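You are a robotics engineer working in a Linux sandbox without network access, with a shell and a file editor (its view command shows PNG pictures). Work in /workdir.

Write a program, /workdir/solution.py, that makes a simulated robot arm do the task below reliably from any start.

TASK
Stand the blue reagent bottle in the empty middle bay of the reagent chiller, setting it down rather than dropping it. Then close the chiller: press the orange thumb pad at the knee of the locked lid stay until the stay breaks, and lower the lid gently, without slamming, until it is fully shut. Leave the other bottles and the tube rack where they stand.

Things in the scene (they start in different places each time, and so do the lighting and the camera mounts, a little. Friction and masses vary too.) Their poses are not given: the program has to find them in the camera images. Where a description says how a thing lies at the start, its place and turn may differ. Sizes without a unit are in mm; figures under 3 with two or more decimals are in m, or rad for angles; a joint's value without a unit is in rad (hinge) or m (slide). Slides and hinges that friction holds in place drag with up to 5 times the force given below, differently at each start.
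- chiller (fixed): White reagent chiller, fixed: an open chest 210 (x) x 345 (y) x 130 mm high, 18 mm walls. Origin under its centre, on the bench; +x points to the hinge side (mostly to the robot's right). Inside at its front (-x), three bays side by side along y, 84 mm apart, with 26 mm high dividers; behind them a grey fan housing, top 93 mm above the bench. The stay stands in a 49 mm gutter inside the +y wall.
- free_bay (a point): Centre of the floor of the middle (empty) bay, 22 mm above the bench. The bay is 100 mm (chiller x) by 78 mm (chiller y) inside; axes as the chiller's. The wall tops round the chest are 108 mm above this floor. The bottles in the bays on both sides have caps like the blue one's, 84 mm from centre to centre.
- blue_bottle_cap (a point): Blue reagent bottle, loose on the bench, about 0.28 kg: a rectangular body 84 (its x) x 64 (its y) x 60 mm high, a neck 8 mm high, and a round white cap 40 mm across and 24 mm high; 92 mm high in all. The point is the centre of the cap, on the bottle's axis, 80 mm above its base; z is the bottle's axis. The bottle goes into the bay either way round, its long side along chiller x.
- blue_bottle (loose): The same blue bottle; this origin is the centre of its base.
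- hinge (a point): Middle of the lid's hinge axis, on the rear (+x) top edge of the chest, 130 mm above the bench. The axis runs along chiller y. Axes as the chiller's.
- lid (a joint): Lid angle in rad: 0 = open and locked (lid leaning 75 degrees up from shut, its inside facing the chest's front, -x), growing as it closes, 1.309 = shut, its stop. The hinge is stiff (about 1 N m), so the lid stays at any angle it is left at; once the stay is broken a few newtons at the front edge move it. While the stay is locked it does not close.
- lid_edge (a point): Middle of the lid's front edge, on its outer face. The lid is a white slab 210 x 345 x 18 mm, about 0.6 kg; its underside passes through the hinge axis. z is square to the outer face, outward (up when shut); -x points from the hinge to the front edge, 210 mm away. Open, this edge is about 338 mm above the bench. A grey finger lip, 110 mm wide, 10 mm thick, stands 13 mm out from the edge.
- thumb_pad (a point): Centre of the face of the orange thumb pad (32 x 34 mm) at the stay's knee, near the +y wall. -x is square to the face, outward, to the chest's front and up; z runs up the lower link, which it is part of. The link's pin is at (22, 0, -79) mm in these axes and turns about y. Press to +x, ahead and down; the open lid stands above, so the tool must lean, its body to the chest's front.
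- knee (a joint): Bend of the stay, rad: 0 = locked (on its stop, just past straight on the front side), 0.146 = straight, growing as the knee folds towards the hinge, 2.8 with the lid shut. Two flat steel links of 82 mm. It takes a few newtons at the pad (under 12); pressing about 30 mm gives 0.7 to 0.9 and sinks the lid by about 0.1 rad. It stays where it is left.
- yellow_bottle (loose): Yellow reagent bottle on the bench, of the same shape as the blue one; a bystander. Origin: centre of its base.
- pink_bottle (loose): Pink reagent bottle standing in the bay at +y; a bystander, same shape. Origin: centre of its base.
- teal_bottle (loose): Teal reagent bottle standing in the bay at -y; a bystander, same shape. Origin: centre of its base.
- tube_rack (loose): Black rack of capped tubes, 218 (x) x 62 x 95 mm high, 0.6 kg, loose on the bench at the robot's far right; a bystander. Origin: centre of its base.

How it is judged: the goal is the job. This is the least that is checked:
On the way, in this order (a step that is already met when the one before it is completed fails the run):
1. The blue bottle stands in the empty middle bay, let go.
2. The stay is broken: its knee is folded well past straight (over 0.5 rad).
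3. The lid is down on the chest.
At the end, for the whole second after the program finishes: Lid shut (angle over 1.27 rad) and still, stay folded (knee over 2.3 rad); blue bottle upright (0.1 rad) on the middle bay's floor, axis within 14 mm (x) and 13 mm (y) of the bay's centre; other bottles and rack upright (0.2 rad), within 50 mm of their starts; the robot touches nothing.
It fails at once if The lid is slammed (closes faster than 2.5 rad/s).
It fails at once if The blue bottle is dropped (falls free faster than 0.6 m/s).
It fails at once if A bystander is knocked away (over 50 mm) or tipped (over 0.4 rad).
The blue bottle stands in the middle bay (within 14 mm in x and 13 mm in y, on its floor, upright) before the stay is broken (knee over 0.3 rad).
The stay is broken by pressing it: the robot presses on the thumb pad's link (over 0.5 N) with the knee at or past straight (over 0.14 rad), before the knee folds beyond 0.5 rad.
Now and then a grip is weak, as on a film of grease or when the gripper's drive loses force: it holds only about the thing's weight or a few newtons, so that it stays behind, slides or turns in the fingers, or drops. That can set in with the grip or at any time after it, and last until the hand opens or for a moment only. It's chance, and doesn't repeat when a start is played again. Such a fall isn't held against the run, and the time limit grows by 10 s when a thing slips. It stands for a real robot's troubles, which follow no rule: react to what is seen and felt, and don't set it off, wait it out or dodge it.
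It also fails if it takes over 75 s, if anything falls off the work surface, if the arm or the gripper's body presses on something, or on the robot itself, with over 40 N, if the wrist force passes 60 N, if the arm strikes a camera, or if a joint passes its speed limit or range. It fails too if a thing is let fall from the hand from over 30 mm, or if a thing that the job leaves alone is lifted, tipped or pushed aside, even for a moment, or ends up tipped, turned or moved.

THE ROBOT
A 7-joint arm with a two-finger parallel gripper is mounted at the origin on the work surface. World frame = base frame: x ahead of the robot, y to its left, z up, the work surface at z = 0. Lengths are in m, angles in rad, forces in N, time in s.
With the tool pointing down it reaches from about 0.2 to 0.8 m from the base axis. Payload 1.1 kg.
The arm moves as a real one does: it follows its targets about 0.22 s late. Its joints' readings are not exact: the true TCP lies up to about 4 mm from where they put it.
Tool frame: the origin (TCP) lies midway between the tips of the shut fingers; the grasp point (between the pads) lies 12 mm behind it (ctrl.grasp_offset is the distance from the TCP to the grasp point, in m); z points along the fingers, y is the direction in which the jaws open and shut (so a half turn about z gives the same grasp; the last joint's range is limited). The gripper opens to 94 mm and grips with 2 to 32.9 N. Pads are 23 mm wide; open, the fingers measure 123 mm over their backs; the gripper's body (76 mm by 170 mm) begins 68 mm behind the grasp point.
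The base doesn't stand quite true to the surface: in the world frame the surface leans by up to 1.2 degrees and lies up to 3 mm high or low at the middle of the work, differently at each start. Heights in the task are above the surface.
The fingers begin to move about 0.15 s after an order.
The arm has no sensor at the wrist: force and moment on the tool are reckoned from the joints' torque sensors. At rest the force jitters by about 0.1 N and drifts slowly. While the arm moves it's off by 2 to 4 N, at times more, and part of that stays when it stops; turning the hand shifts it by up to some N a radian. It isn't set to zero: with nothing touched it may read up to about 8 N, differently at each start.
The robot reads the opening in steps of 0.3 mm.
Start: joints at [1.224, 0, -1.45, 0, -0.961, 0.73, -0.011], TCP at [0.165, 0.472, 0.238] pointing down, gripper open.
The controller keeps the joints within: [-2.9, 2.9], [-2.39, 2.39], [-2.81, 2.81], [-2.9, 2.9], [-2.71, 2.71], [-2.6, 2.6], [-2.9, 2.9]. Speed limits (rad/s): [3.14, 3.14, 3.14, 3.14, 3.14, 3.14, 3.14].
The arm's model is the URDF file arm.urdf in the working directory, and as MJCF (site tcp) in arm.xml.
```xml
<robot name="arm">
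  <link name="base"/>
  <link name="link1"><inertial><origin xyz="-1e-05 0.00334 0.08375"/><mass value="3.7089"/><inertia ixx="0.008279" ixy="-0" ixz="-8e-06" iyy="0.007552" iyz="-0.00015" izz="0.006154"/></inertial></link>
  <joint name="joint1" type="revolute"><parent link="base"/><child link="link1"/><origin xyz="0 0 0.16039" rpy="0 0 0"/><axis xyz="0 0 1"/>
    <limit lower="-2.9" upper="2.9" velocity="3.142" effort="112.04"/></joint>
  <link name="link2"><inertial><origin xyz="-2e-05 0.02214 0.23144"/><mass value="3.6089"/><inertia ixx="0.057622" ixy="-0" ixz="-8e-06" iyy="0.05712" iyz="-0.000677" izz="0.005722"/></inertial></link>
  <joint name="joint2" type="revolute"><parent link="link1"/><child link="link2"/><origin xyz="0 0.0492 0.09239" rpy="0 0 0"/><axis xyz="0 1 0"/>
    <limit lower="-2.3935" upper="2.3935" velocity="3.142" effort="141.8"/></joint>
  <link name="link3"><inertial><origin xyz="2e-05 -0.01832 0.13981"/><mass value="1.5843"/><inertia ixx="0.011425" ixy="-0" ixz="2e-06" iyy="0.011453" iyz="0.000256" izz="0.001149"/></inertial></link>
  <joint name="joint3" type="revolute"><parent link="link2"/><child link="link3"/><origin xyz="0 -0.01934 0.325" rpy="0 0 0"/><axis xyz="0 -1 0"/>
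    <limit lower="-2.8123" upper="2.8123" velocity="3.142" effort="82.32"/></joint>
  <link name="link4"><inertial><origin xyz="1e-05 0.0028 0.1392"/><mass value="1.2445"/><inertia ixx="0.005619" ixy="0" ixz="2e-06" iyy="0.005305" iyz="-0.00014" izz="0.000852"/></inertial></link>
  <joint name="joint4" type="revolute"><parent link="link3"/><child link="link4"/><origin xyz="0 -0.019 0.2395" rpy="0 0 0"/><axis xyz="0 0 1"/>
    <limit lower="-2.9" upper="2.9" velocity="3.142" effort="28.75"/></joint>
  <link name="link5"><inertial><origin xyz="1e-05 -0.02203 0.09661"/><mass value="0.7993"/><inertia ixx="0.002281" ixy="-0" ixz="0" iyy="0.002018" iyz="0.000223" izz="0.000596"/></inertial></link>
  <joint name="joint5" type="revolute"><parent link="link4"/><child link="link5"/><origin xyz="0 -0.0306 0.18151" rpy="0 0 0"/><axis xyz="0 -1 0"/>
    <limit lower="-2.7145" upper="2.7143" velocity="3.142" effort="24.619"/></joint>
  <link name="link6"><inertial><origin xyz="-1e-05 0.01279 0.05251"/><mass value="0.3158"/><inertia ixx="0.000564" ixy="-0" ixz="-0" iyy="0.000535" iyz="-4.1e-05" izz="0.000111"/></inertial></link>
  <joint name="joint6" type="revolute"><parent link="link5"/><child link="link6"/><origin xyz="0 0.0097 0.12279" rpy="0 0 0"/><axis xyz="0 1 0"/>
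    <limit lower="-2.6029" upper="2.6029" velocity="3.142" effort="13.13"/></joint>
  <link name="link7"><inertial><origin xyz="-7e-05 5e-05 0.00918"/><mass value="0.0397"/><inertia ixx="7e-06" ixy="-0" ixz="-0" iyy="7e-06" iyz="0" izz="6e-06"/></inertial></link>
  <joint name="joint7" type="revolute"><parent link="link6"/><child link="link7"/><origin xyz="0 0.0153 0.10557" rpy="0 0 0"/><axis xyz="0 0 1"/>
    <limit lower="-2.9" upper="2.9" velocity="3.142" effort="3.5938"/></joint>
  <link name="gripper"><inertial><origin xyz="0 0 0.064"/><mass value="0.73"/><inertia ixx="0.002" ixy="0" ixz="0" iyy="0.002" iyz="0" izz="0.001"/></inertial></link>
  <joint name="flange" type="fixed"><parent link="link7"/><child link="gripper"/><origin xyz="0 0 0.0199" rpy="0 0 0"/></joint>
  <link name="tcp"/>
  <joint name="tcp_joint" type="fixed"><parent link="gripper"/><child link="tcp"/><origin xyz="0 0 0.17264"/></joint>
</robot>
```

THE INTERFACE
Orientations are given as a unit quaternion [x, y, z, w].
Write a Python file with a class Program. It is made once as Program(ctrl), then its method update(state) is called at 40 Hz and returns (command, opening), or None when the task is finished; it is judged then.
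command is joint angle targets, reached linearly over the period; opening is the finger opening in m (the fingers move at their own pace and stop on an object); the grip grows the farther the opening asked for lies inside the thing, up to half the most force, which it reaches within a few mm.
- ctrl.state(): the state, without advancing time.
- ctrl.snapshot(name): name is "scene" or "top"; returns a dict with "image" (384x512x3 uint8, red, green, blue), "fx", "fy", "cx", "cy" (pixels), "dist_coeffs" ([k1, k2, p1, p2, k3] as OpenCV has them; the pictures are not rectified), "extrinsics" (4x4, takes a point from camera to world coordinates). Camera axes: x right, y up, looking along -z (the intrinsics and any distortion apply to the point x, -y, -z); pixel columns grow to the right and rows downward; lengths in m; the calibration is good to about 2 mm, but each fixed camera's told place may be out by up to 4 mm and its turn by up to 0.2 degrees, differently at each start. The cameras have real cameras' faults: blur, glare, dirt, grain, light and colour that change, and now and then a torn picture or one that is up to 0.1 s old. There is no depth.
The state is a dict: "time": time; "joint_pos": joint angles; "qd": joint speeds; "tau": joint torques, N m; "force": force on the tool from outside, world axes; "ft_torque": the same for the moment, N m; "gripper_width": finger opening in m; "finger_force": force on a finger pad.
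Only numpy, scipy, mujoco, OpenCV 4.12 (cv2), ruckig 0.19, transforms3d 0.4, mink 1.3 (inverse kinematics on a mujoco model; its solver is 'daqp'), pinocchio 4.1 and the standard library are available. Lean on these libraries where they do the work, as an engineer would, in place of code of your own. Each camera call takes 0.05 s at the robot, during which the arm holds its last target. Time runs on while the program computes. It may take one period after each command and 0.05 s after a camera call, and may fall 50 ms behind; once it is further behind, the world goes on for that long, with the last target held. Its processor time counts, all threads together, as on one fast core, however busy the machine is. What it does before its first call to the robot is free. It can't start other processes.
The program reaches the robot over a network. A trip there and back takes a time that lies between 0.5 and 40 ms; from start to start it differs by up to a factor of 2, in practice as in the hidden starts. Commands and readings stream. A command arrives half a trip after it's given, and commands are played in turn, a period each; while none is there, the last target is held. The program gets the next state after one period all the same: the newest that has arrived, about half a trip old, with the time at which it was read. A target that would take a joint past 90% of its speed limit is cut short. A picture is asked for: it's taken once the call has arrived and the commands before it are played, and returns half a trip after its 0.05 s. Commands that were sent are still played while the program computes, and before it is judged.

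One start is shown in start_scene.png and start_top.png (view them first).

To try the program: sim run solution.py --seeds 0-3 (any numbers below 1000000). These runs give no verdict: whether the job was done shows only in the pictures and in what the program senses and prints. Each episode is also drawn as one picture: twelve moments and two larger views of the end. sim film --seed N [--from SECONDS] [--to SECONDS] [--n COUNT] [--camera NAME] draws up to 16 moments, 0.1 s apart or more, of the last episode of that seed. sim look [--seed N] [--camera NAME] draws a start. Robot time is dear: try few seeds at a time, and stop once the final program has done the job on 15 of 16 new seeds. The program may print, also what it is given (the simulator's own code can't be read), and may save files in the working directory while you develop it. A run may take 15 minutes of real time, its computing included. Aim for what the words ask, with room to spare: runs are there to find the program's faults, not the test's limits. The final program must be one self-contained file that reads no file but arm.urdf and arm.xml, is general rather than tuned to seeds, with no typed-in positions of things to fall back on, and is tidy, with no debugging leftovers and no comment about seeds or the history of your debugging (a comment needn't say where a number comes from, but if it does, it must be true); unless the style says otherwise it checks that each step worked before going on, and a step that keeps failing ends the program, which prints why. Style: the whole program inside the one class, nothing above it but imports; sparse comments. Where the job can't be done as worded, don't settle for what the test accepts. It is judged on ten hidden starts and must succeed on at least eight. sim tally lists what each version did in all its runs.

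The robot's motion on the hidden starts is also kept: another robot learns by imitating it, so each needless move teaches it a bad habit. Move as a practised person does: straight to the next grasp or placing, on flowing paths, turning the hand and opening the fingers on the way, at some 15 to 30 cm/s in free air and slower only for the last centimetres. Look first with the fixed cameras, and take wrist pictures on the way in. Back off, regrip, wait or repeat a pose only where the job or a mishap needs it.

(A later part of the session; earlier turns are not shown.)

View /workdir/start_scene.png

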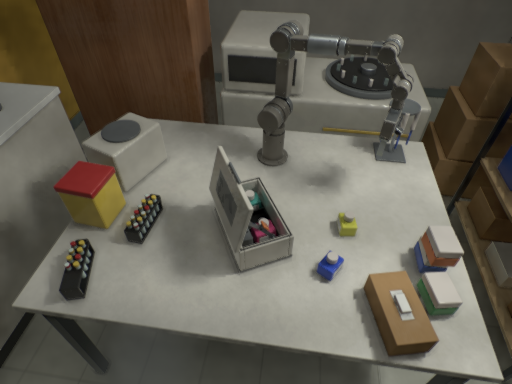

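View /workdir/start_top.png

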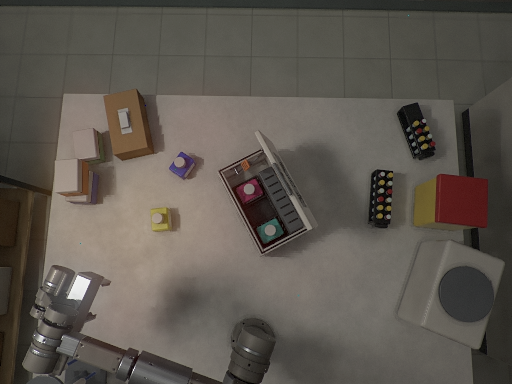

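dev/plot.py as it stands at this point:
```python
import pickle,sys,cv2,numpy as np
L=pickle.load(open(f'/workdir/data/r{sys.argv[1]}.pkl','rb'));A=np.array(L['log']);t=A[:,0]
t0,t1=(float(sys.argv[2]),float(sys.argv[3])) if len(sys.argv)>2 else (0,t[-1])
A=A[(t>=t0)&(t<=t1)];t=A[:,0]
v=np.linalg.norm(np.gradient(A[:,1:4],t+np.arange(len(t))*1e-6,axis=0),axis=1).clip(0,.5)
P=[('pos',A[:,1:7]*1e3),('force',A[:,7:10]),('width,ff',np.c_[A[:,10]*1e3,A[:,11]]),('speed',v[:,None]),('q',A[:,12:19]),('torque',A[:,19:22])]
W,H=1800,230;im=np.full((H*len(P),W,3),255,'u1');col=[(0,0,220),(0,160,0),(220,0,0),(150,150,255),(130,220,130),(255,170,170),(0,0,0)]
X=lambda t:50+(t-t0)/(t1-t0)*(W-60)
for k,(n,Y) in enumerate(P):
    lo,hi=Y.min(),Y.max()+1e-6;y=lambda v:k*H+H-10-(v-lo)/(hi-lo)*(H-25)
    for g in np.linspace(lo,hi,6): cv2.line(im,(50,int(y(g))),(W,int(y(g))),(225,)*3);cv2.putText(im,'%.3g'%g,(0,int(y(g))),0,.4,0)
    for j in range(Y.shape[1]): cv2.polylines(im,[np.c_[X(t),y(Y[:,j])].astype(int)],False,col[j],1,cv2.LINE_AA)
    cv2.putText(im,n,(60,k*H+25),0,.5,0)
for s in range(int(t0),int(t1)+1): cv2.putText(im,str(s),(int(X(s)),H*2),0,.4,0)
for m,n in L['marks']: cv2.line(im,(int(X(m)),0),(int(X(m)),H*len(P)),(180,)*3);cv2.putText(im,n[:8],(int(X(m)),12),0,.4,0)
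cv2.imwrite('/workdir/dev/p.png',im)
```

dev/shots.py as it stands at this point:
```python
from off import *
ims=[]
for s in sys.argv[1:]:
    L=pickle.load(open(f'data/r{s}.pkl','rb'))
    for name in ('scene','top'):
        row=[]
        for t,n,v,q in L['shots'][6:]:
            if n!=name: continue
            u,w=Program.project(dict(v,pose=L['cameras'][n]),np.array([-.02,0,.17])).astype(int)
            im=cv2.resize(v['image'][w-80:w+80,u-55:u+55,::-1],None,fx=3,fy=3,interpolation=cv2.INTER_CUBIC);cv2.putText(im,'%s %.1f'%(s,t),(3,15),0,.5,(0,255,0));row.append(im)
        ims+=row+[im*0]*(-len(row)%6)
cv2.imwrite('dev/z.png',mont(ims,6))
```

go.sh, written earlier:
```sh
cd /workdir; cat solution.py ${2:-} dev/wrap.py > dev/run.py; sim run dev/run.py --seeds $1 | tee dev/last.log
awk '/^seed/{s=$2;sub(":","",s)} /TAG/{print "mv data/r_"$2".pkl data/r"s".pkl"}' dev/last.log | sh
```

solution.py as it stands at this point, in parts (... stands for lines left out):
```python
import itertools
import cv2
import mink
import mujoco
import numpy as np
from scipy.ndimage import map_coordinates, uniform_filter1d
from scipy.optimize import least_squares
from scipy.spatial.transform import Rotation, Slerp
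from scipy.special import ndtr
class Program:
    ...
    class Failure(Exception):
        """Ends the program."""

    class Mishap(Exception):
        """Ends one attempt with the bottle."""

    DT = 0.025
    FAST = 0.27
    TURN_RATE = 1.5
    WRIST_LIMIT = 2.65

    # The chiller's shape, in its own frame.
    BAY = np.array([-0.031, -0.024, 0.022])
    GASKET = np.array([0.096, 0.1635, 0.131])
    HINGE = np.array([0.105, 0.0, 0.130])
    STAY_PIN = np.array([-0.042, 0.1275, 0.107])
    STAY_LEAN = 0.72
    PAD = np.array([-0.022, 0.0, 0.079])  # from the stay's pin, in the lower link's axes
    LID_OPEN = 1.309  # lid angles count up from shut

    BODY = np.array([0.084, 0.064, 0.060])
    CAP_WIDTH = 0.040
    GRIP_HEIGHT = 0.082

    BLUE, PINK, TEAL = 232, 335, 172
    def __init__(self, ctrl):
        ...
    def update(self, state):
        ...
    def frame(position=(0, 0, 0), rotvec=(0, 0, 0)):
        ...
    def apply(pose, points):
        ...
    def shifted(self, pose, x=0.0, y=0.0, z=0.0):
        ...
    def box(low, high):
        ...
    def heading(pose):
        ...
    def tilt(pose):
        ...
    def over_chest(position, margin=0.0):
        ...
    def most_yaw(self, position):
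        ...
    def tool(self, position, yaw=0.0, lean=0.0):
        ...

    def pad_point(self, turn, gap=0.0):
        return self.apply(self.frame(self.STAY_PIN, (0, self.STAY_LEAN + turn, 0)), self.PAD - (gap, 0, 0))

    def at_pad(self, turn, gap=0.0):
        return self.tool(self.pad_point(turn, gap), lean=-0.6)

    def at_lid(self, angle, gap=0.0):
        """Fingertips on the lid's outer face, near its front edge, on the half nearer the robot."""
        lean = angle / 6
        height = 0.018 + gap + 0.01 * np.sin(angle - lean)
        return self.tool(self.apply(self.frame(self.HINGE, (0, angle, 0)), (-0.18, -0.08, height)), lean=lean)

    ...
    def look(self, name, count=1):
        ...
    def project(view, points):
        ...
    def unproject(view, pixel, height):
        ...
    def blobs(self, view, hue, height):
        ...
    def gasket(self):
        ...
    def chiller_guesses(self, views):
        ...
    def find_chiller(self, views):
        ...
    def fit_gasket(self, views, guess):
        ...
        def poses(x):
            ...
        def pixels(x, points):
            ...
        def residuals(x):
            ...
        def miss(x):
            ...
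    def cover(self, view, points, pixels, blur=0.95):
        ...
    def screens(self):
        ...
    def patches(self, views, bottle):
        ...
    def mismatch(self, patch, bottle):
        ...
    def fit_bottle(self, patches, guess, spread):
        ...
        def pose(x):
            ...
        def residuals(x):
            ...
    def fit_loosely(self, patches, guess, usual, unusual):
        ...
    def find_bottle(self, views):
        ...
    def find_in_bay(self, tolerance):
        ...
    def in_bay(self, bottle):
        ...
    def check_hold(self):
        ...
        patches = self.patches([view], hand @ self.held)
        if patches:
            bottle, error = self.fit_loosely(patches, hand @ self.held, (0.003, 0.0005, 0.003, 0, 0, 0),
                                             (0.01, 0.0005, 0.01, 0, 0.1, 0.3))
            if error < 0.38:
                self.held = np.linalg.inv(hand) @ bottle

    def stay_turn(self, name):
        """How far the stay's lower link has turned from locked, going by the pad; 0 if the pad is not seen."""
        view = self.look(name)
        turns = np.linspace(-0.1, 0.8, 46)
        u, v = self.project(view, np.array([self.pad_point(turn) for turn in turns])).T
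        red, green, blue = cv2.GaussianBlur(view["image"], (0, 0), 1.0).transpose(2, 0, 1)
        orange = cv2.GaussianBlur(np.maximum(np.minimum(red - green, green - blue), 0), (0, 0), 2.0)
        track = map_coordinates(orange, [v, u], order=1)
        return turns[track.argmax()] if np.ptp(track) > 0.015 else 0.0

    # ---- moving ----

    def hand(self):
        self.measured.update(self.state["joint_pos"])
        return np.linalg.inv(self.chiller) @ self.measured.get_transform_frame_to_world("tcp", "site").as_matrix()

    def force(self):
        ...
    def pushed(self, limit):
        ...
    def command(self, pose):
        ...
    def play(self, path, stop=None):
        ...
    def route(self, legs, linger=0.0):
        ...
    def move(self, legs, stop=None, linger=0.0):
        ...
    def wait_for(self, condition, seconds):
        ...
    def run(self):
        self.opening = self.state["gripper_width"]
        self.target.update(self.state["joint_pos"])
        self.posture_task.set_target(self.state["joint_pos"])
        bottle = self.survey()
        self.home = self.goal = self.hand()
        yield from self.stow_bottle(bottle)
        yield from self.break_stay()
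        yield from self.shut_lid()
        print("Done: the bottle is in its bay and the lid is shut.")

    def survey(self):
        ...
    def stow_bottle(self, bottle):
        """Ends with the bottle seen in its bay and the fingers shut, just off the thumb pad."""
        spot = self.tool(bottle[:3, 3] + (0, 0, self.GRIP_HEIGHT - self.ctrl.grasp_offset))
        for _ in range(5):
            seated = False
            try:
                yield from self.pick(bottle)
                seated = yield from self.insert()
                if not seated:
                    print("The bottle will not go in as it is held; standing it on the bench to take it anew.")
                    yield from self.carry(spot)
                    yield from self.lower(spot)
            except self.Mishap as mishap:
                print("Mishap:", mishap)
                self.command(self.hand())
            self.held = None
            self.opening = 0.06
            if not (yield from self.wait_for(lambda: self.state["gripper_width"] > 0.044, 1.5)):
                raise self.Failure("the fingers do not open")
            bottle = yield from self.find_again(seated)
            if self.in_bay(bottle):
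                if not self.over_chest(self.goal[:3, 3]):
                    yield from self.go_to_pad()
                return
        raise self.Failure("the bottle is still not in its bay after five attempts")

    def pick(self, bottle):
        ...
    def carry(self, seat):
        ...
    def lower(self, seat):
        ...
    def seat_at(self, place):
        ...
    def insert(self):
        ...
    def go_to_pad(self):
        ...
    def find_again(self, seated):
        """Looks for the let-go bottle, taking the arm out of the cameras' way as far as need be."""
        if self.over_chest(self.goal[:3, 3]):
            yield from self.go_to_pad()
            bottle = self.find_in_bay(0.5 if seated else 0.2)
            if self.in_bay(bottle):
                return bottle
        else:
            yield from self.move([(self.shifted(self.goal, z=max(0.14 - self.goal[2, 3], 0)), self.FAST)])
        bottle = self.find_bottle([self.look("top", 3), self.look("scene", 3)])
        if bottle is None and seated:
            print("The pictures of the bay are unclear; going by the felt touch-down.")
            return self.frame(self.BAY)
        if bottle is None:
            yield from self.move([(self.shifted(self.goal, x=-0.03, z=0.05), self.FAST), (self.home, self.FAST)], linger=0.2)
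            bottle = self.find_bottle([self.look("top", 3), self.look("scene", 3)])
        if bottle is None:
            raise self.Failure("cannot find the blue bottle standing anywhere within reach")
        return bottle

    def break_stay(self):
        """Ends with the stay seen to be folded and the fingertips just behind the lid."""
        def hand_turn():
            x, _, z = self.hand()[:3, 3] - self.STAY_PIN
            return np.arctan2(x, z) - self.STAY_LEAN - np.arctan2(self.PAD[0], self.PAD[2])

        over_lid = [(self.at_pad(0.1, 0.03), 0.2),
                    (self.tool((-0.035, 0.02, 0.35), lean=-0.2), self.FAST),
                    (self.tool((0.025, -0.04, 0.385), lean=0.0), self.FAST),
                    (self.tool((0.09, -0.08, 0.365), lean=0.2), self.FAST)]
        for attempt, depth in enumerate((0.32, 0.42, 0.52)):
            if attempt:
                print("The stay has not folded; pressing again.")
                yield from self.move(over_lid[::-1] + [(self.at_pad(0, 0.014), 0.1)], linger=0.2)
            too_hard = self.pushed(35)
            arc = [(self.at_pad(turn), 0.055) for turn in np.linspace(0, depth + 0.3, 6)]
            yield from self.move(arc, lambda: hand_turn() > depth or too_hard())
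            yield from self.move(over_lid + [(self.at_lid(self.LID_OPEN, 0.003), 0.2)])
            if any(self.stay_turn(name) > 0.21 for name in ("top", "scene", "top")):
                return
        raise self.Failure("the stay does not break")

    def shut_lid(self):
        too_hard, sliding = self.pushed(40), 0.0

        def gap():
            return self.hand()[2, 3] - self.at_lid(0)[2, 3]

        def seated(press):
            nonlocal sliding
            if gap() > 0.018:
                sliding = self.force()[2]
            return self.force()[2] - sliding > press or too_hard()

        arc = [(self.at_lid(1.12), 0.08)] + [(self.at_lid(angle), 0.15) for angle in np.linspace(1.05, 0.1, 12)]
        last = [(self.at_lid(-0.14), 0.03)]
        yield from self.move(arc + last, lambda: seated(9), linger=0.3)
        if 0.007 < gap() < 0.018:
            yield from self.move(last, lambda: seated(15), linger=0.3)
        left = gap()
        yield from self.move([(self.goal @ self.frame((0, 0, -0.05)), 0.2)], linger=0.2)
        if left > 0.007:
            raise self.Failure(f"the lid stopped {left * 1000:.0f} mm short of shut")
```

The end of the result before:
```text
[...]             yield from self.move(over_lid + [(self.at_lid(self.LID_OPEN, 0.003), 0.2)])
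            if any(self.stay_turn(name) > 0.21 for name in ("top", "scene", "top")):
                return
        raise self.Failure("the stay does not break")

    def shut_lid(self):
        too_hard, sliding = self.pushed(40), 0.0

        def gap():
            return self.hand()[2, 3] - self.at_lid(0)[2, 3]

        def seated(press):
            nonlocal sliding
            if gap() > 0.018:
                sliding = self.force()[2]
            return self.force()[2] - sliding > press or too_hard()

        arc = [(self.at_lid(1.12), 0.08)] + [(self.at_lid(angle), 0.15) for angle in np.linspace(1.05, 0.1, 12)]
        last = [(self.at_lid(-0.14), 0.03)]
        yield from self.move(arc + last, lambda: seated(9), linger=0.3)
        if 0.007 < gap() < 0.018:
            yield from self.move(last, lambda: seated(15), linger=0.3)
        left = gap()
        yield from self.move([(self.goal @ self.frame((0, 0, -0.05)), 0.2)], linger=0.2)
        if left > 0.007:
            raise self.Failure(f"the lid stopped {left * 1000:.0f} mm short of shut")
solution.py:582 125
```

```bash
cd /workdir; python - <<'E'
s=open('solution.py').read()
s=s.replace('''            yield from self.move([(self.shifted(self.goal, x=-0.03, z=0.05), self.FAST), (self.home, self.FAST)], linger=0.2)
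''','''            away = self.shifted(self.goal, x=-0.03, z=0.05)
            yield from self.move([(away, self.FAST), (self.home, self.FAST)], linger=0.2)
''').replace("FAST = 0.27\n","FAST = 0.27  # m/s\n").replace("TURN_RATE = 1.5\n","TURN_RATE = 1.5  # rad/s\n").replace("335, 172\n","335, 172  # hues, degrees\n").replace("STAY_LEAN = 0.72\n","STAY_LEAN = 0.72  # of the locked lower link, from upright\n")
s=s.replace("Ends with the bottle seen in its bay and","Ends with the bottle in its bay and")
open('solution.py','w').write(s)
E
sim run solution.py --seeds 1000-1007
```

```text
seed 1000: ran (18.22 s, 0.18 s of it while the program computed)
  peaks (forces smoothed over 0.04 s; joint_speed as a share of its limit): {'wrist_N': 22.19, 'joint_speed': 0.33}
  printed:
    Done: the bottle is in its bay and the lid is shut.
seed 1001: ran (18.61 s, 0.14 s of it while the program computed)
  peaks (forces smoothed over 0.04 s; joint_speed as a share of its limit): {'wrist_N': 25.27, 'joint_speed': 0.35}
  printed:
    Done: the bottle is in its bay and the lid is shut.
seed 1002: ran (18.0 s, 0.18 s of it while the program computed)
  peaks (forces smoothed over 0.04 s; joint_speed as a share of its limit): {'wrist_N': 24.85, 'joint_speed': 0.56}
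  printed:
    Done: the bottle is in its bay and the lid is shut.
seed 1003: ran (17.63 s, 0.17 s of it while the program computed)
  peaks (forces smoothed over 0.04 s; joint_speed as a share of its limit): {'wrist_N': 17.1, 'joint_speed': 0.64}
  printed:
    Done: the bottle is in its bay and the lid is shut.
seed 1004: ran (27.08 s, 0.3 s of it while the program computed)
  peaks (forces smoothed over 0.04 s; joint_speed as a share of its limit): {'wrist_N': 45.18, 'joint_speed': 0.5}
  printed:
    The stay has not folded; pressing again.
    The stay has not folded; pressing again.
    Stopped: the stay does not break
seed 1005: ran (18.27 s, 0.19 s of it while the program computed)
  peaks (forces smoothed over 0.04 s; joint_speed as a share of its limit): {'wrist_N': 30.82, 'joint_speed': 0.34}
  printed:
    Done: the bottle is in its bay and the lid is shut.
seed 1006: ran (18.68 s, 0.25 s of it while the program computed)
  peaks (forces smoothed over 0.04 s; joint_speed as a share of its limit): {'wrist_N': 25.54, 'joint_speed': 0.39}
  printed:
    Done: the bottle is in its bay and the lid is shut.
seed 1007: ran (17.63 s, 0.23 s of it while the program computed)
  peaks (forces smoothed over 0.04 s; joint_speed as a share of its limit): {'wrist_N': 29.04, 'joint_speed': 0.43}
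  printed:
    Done: the bottle is in its bay and the lid is shut.
seed 1000 drawn, picture: /workdir/pics/film_94_1000.png
seed 1001 drawn, picture: /workdir/pics/film_94_1001.png
seed 1002 drawn, picture: /workdir/pics/film_94_1002.png
seed 1003 drawn, picture: /workdir/pics/film_94_1003.png
seed 1004 drawn, picture: /workdir/pics/film_94_1004.png
seed 1005 drawn, picture: /workdir/pics/film_94_1005.png
seed 1006 drawn, picture: /workdir/pics/film_94_1006.png
seed 1007 drawn, picture: /workdir/pics/film_94_1007.png
8 run
```

```bash
cd /workdir; bash dev/go.sh 1004 | grep -v 'drawn\|TAG'; python dev/plot.py 1004 8 27; python dev/shots.py 1004
```

View /workdir/dev/p.png

View /workdir/dev/z.png

```text
seed 1004: ran (26.99 s, 0.21 s of it while the program computed)
  peaks (forces smoothed over 0.04 s; joint_speed as a share of its limit): {'wrist_N': 45.2, 'joint_speed': 0.5}
  printed:
       fit ['top', 'scene'] [-334.2   25.     0. ] -> [-335.6   28.6    1.6] yaw 58.7 tilt 0.0 e 0.03
       fit ['top', 'scene'] [-334.2   25.     0. ] -> [-335.6   28.7    1.5] yaw 58.6 tilt 0.0 e 0.03
    3.3 pick [-335.6   28.6    1.6] yaw 1.02 ff 16.5 w 39.5
       fit ['scene'] [-31.2 -22.1 145.1] -> [-29.2 -22.  146.3] yaw 0.2 tilt 0.3 e 0.66
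       fit ['scene'] [-29.2 -22.  146.3] -> [-25.6 -22.  146.3] yaw 5.0 tilt 4.5 e 0.65
    7.6 lower z [-30.  -24.   22.5] [ 1.  -1.2  7.4] [-0.36  0.   -0.01]
       fit ['top'] [-31. -24.  22.] -> [-28.3 -21.2  22. ] yaw -0.5 tilt 0.0 e 0.09
       stay top 0.00
       stay scene 0.00
       stay top 0.00
    The stay has not folded; pressing again.
       stay top 0.00
       stay scene 0.00
       stay top 0.00
    The stay has not folded; pressing again.
       stay top 0.00
       stay scene 0.00
       stay top 0.00
    Stopped: the stay does not break
1 run
```

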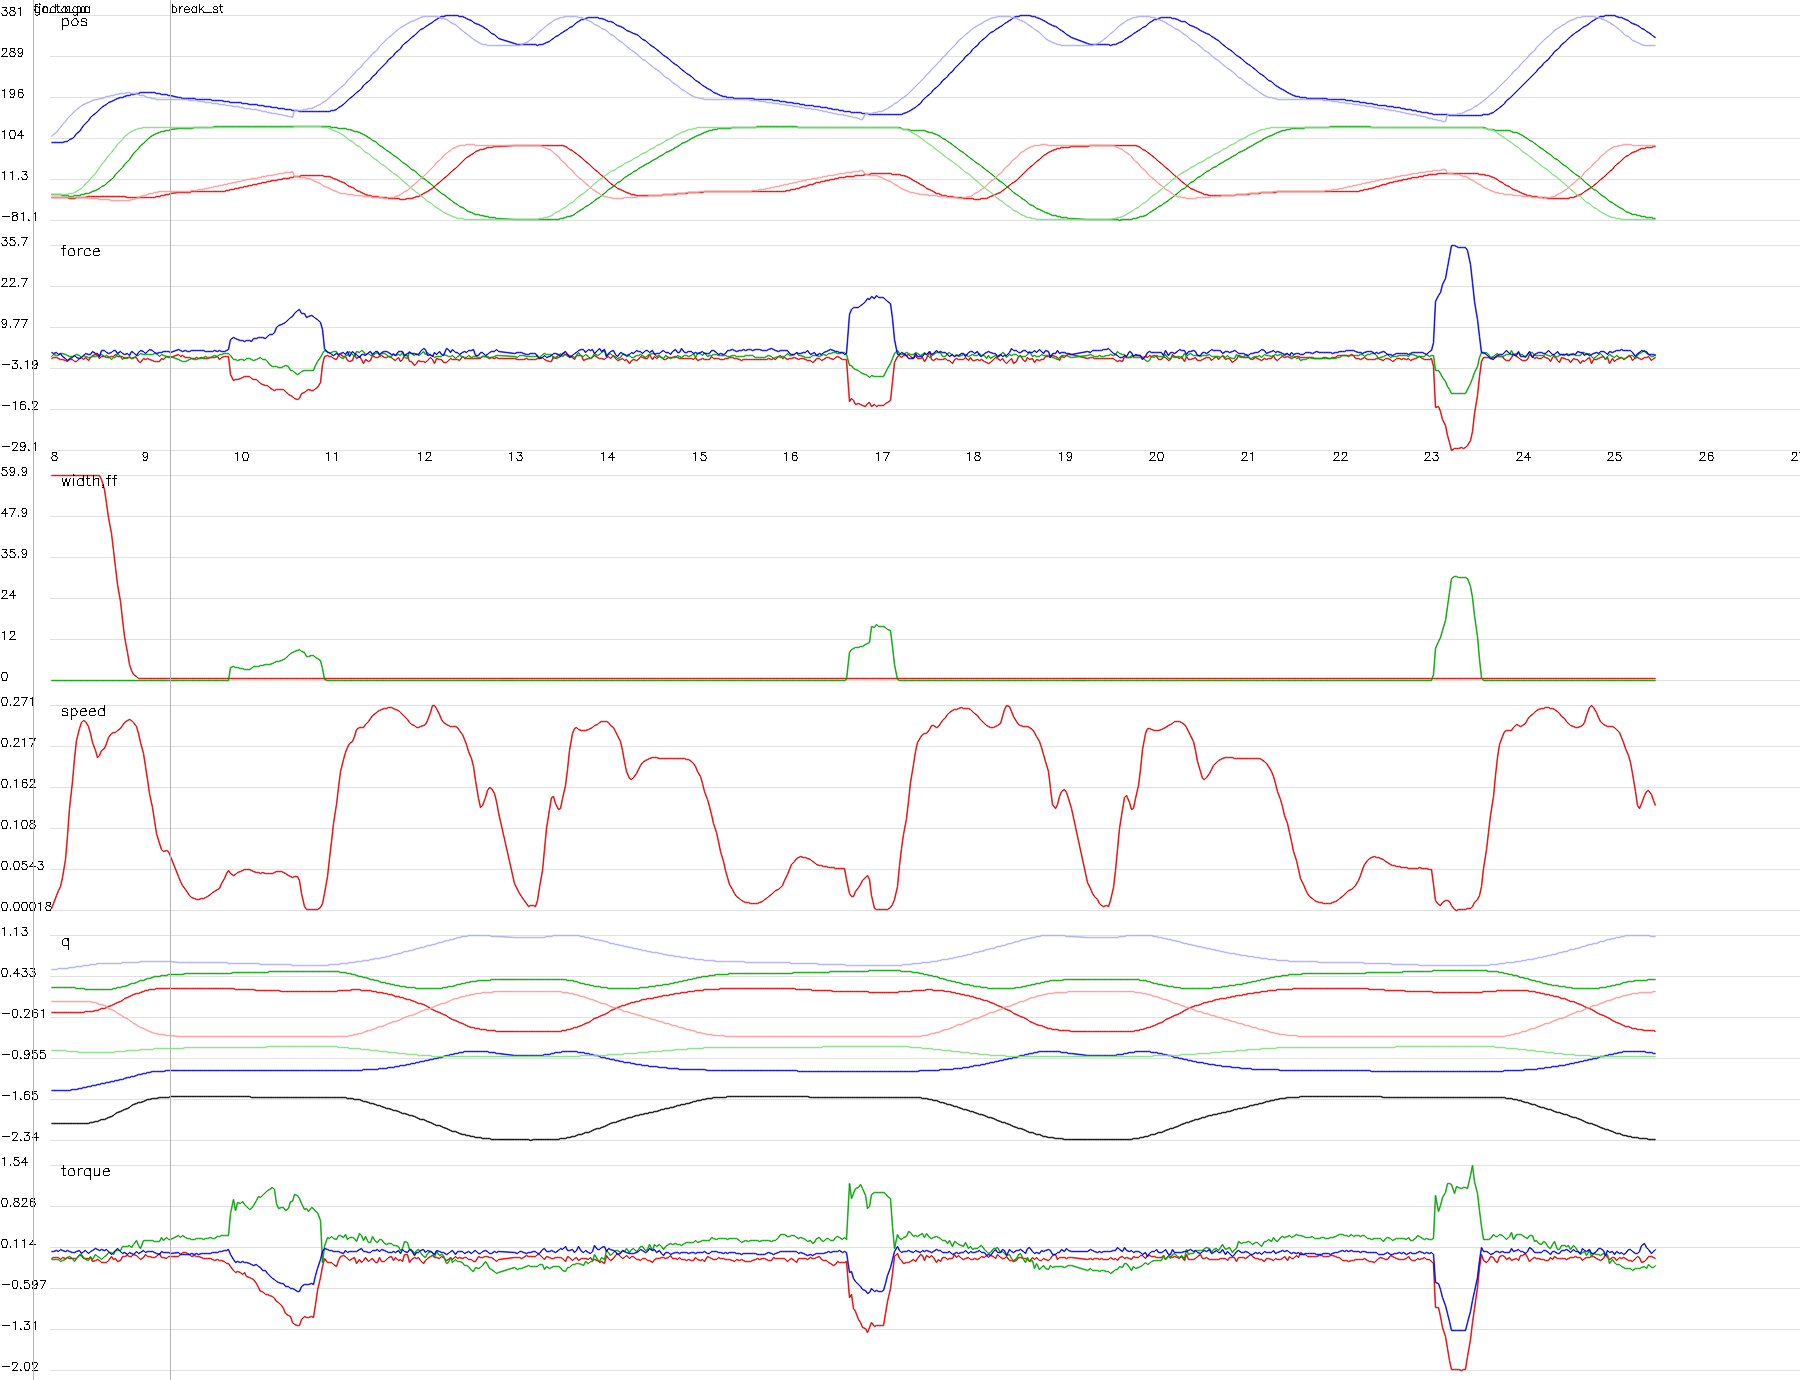

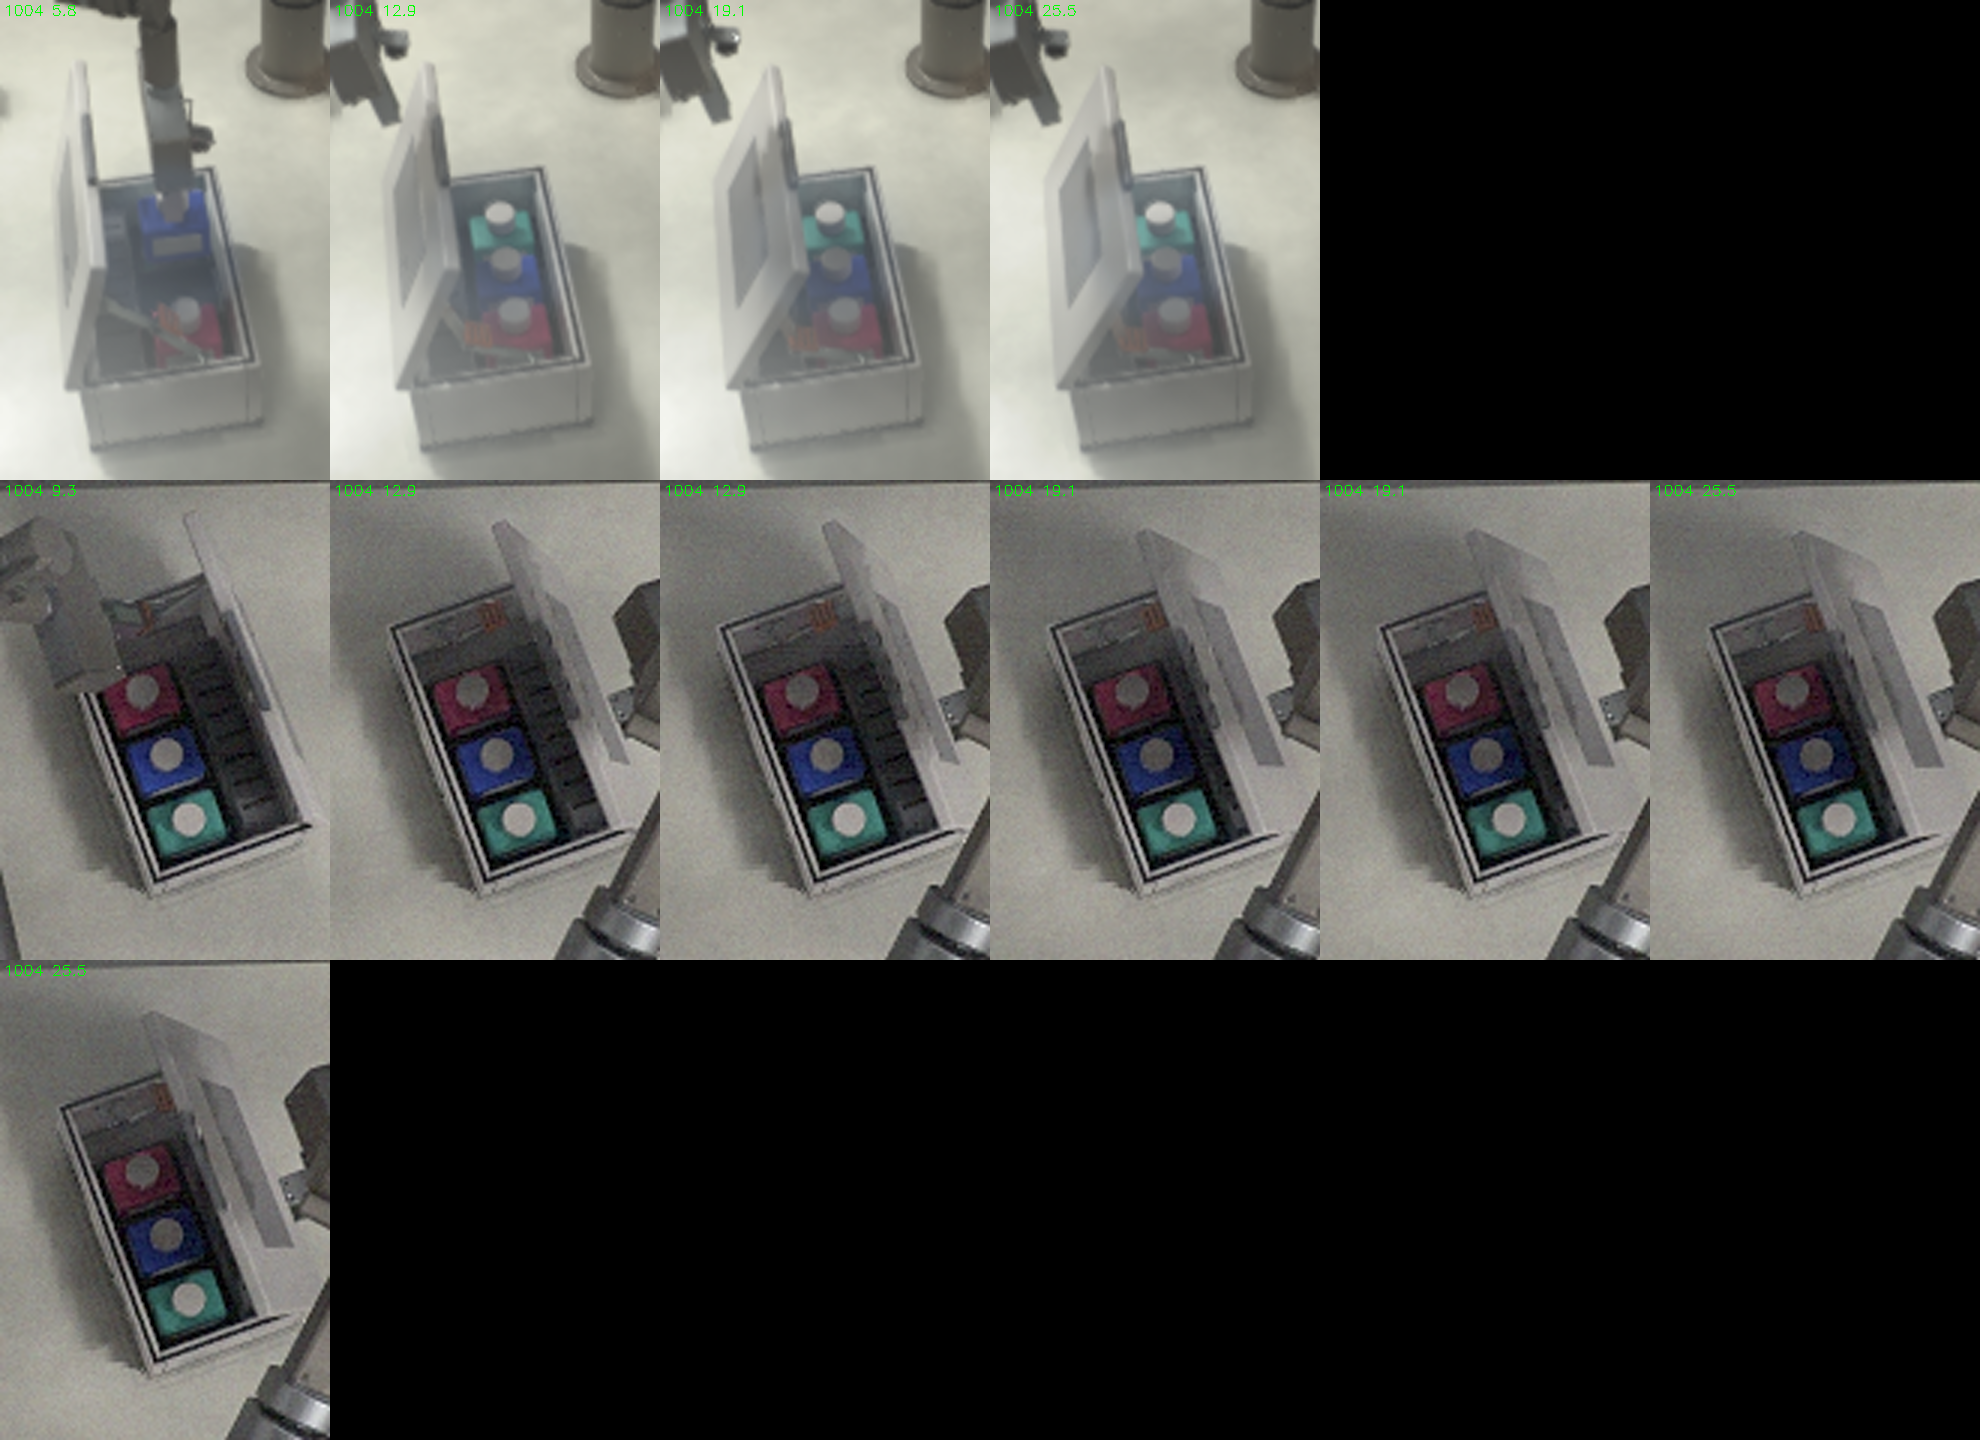

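```bash
cd /workdir; python - <<'E'
s=open('solution.py').read()
a=s.index("    def stay_turn");b=s.index("    # ---- moving");s=s[:a]+s[b:]
a=s.index("    def break_stay")
s=s[:a]+'''    def break_stay(self):
        """The stay is broken once the fingertips are far along the pad's arc with the pad still against them."""
        def turn():
            x, _, z = self.hand()[:3, 3] - self.STAY_PIN
            return np.arctan2(x, z) - self.STAY_LEAN - np.arctan2(self.PAD[0], self.PAD[2])

        touching, too_hard = self.pushed(3), self.pushed(35)
        for depth in (0.32, 0.42, 0.5):
            arc = [(self.at_pad(angle), 0.055) for angle in np.linspace(0, depth + 0.3, 6)]
            yield from self.move(arc, lambda: turn() > depth or too_hard())
            if turn() > 0.23 and touching():
                return
            print("The stay was not felt to fold; backing off the pad.")
            yield from self.move([(self.at_pad(0, 0.014), 0.1)])
        raise self.Failure("the stay does not break")

    def shut_lid(self, too_hard):
        """Goes over the lid's edge and pushes the lid round its hinge until it is felt to seat."""
        sliding = np.inf

        def gap():
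            return self.hand()[2, 3] - self.at_lid(0)[2, 3]

        def seated(press):
            nonlocal sliding
            if gap() > 0.018:
                sliding = self.force()[2]
            return self.force()[2] - sliding > press or too_hard()

        over = [(self.at_pad(0.1, 0.03), 0.2),
                (self.tool((-0.035, 0.02, 0.35), lean=-0.2), self.FAST),
                (self.tool((0.025, -0.04, 0.385)), self.FAST),
                (self.tool((0.085, -0.08, 0.365), lean=0.2), self.FAST),
                (self.at_lid(self.LID_OPEN), 0.2)]
        arc = [(self.at_lid(1.12), 0.08)] + [(self.at_lid(angle), 0.15) for angle in np.linspace(1.05, 0.1, 12)]
        last = [(self.at_lid(-0.14), 0.03)]
        yield from self.move(over + arc + last, lambda: seated(9), linger=0.3)
        if 0.007 < gap() < 0.018:
            yield from self.move(last, lambda: seated(15), linger=0.3)
        left = gap()
        yield from self.move([(self.goal @ self.frame((0, 0, -0.05)), 0.2)], linger=0.2)
        if left > 0.007:
            raise self.Failure(f"the lid stopped {left * 1000:.0f} mm short of shut")
'''
s=s.replace('''        yield from self.break_stay()
        yield from self.shut_lid()
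''','''        too_hard = self.pushed(40)
        yield from self.break_stay()
        yield from self.shut_lid(too_hard)
''').replace("def at_lid(self, angle, gap=0.0):","def at_lid(self, angle):").replace("0.018 + gap + 0.01","0.018 + 0.01")
open('solution.py','w').write(s)
w=open('dev/wrap.py').read();open('dev/wrap.py','w').write(w[:w.index("def _st(")])
E
bash dev/go.sh 1004,135,129 | grep -v 'drawn\|TAG\|fit'; python dev/plot.py 1004
```

View /workdir/dev/p.png

```text
seed 1004: ran (17.53 s, 0.17 s of it while the program computed)
  peaks (forces smoothed over 0.04 s; joint_speed as a share of its limit): {'wrist_N': 18.49, 'joint_speed': 0.5}
  printed:
    3.3 pick [-335.6   28.6    1.6] yaw 1.02 ff 16.5 w 39.5
    7.5 lower z [-30.  -24.   22.6] [ 0.7 -1.5  8.2] [-0.38 -0.06 -0.02]
    lowest 146.5
    Done: the bottle is in its bay and the lid is shut.
seed 135: ran (17.94 s, 0.12 s of it while the program computed)
  peaks (forces smoothed over 0.04 s; joint_speed as a share of its limit): {'wrist_N': 29.64, 'joint_speed': 0.4}
  printed:
    2.7 pick [-6.028e+02  2.006e+02 -6.000e-01] yaw -1.51 ff 16.5 w 39.2
    8.0 lower z [-30.9 -23.7  25.1] [-1.9  1.5  7.3] [-0.09  0.34 -0.02]
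    lowest 144.7
    Done: the bottle is in its bay and the lid is shut.
seed 129: ran (17.92 s, 0.15 s of it while the program computed)
  peaks (forces smoothed over 0.04 s; joint_speed as a share of its limit): {'wrist_N': 22.59, 'joint_speed': 0.43}
  printed:
    3.2 pick [-410.7  296.7    0.8] yaw 0.43 ff 16.5 w 39.5
    8.0 lower z [-30.4 -23.8  29.6] [-1.4  0.  10.5] [-0.35  0.26  0.05]
    lowest 144.2
    Done: the bottle is in its bay and the lid is shut.
3 run
```

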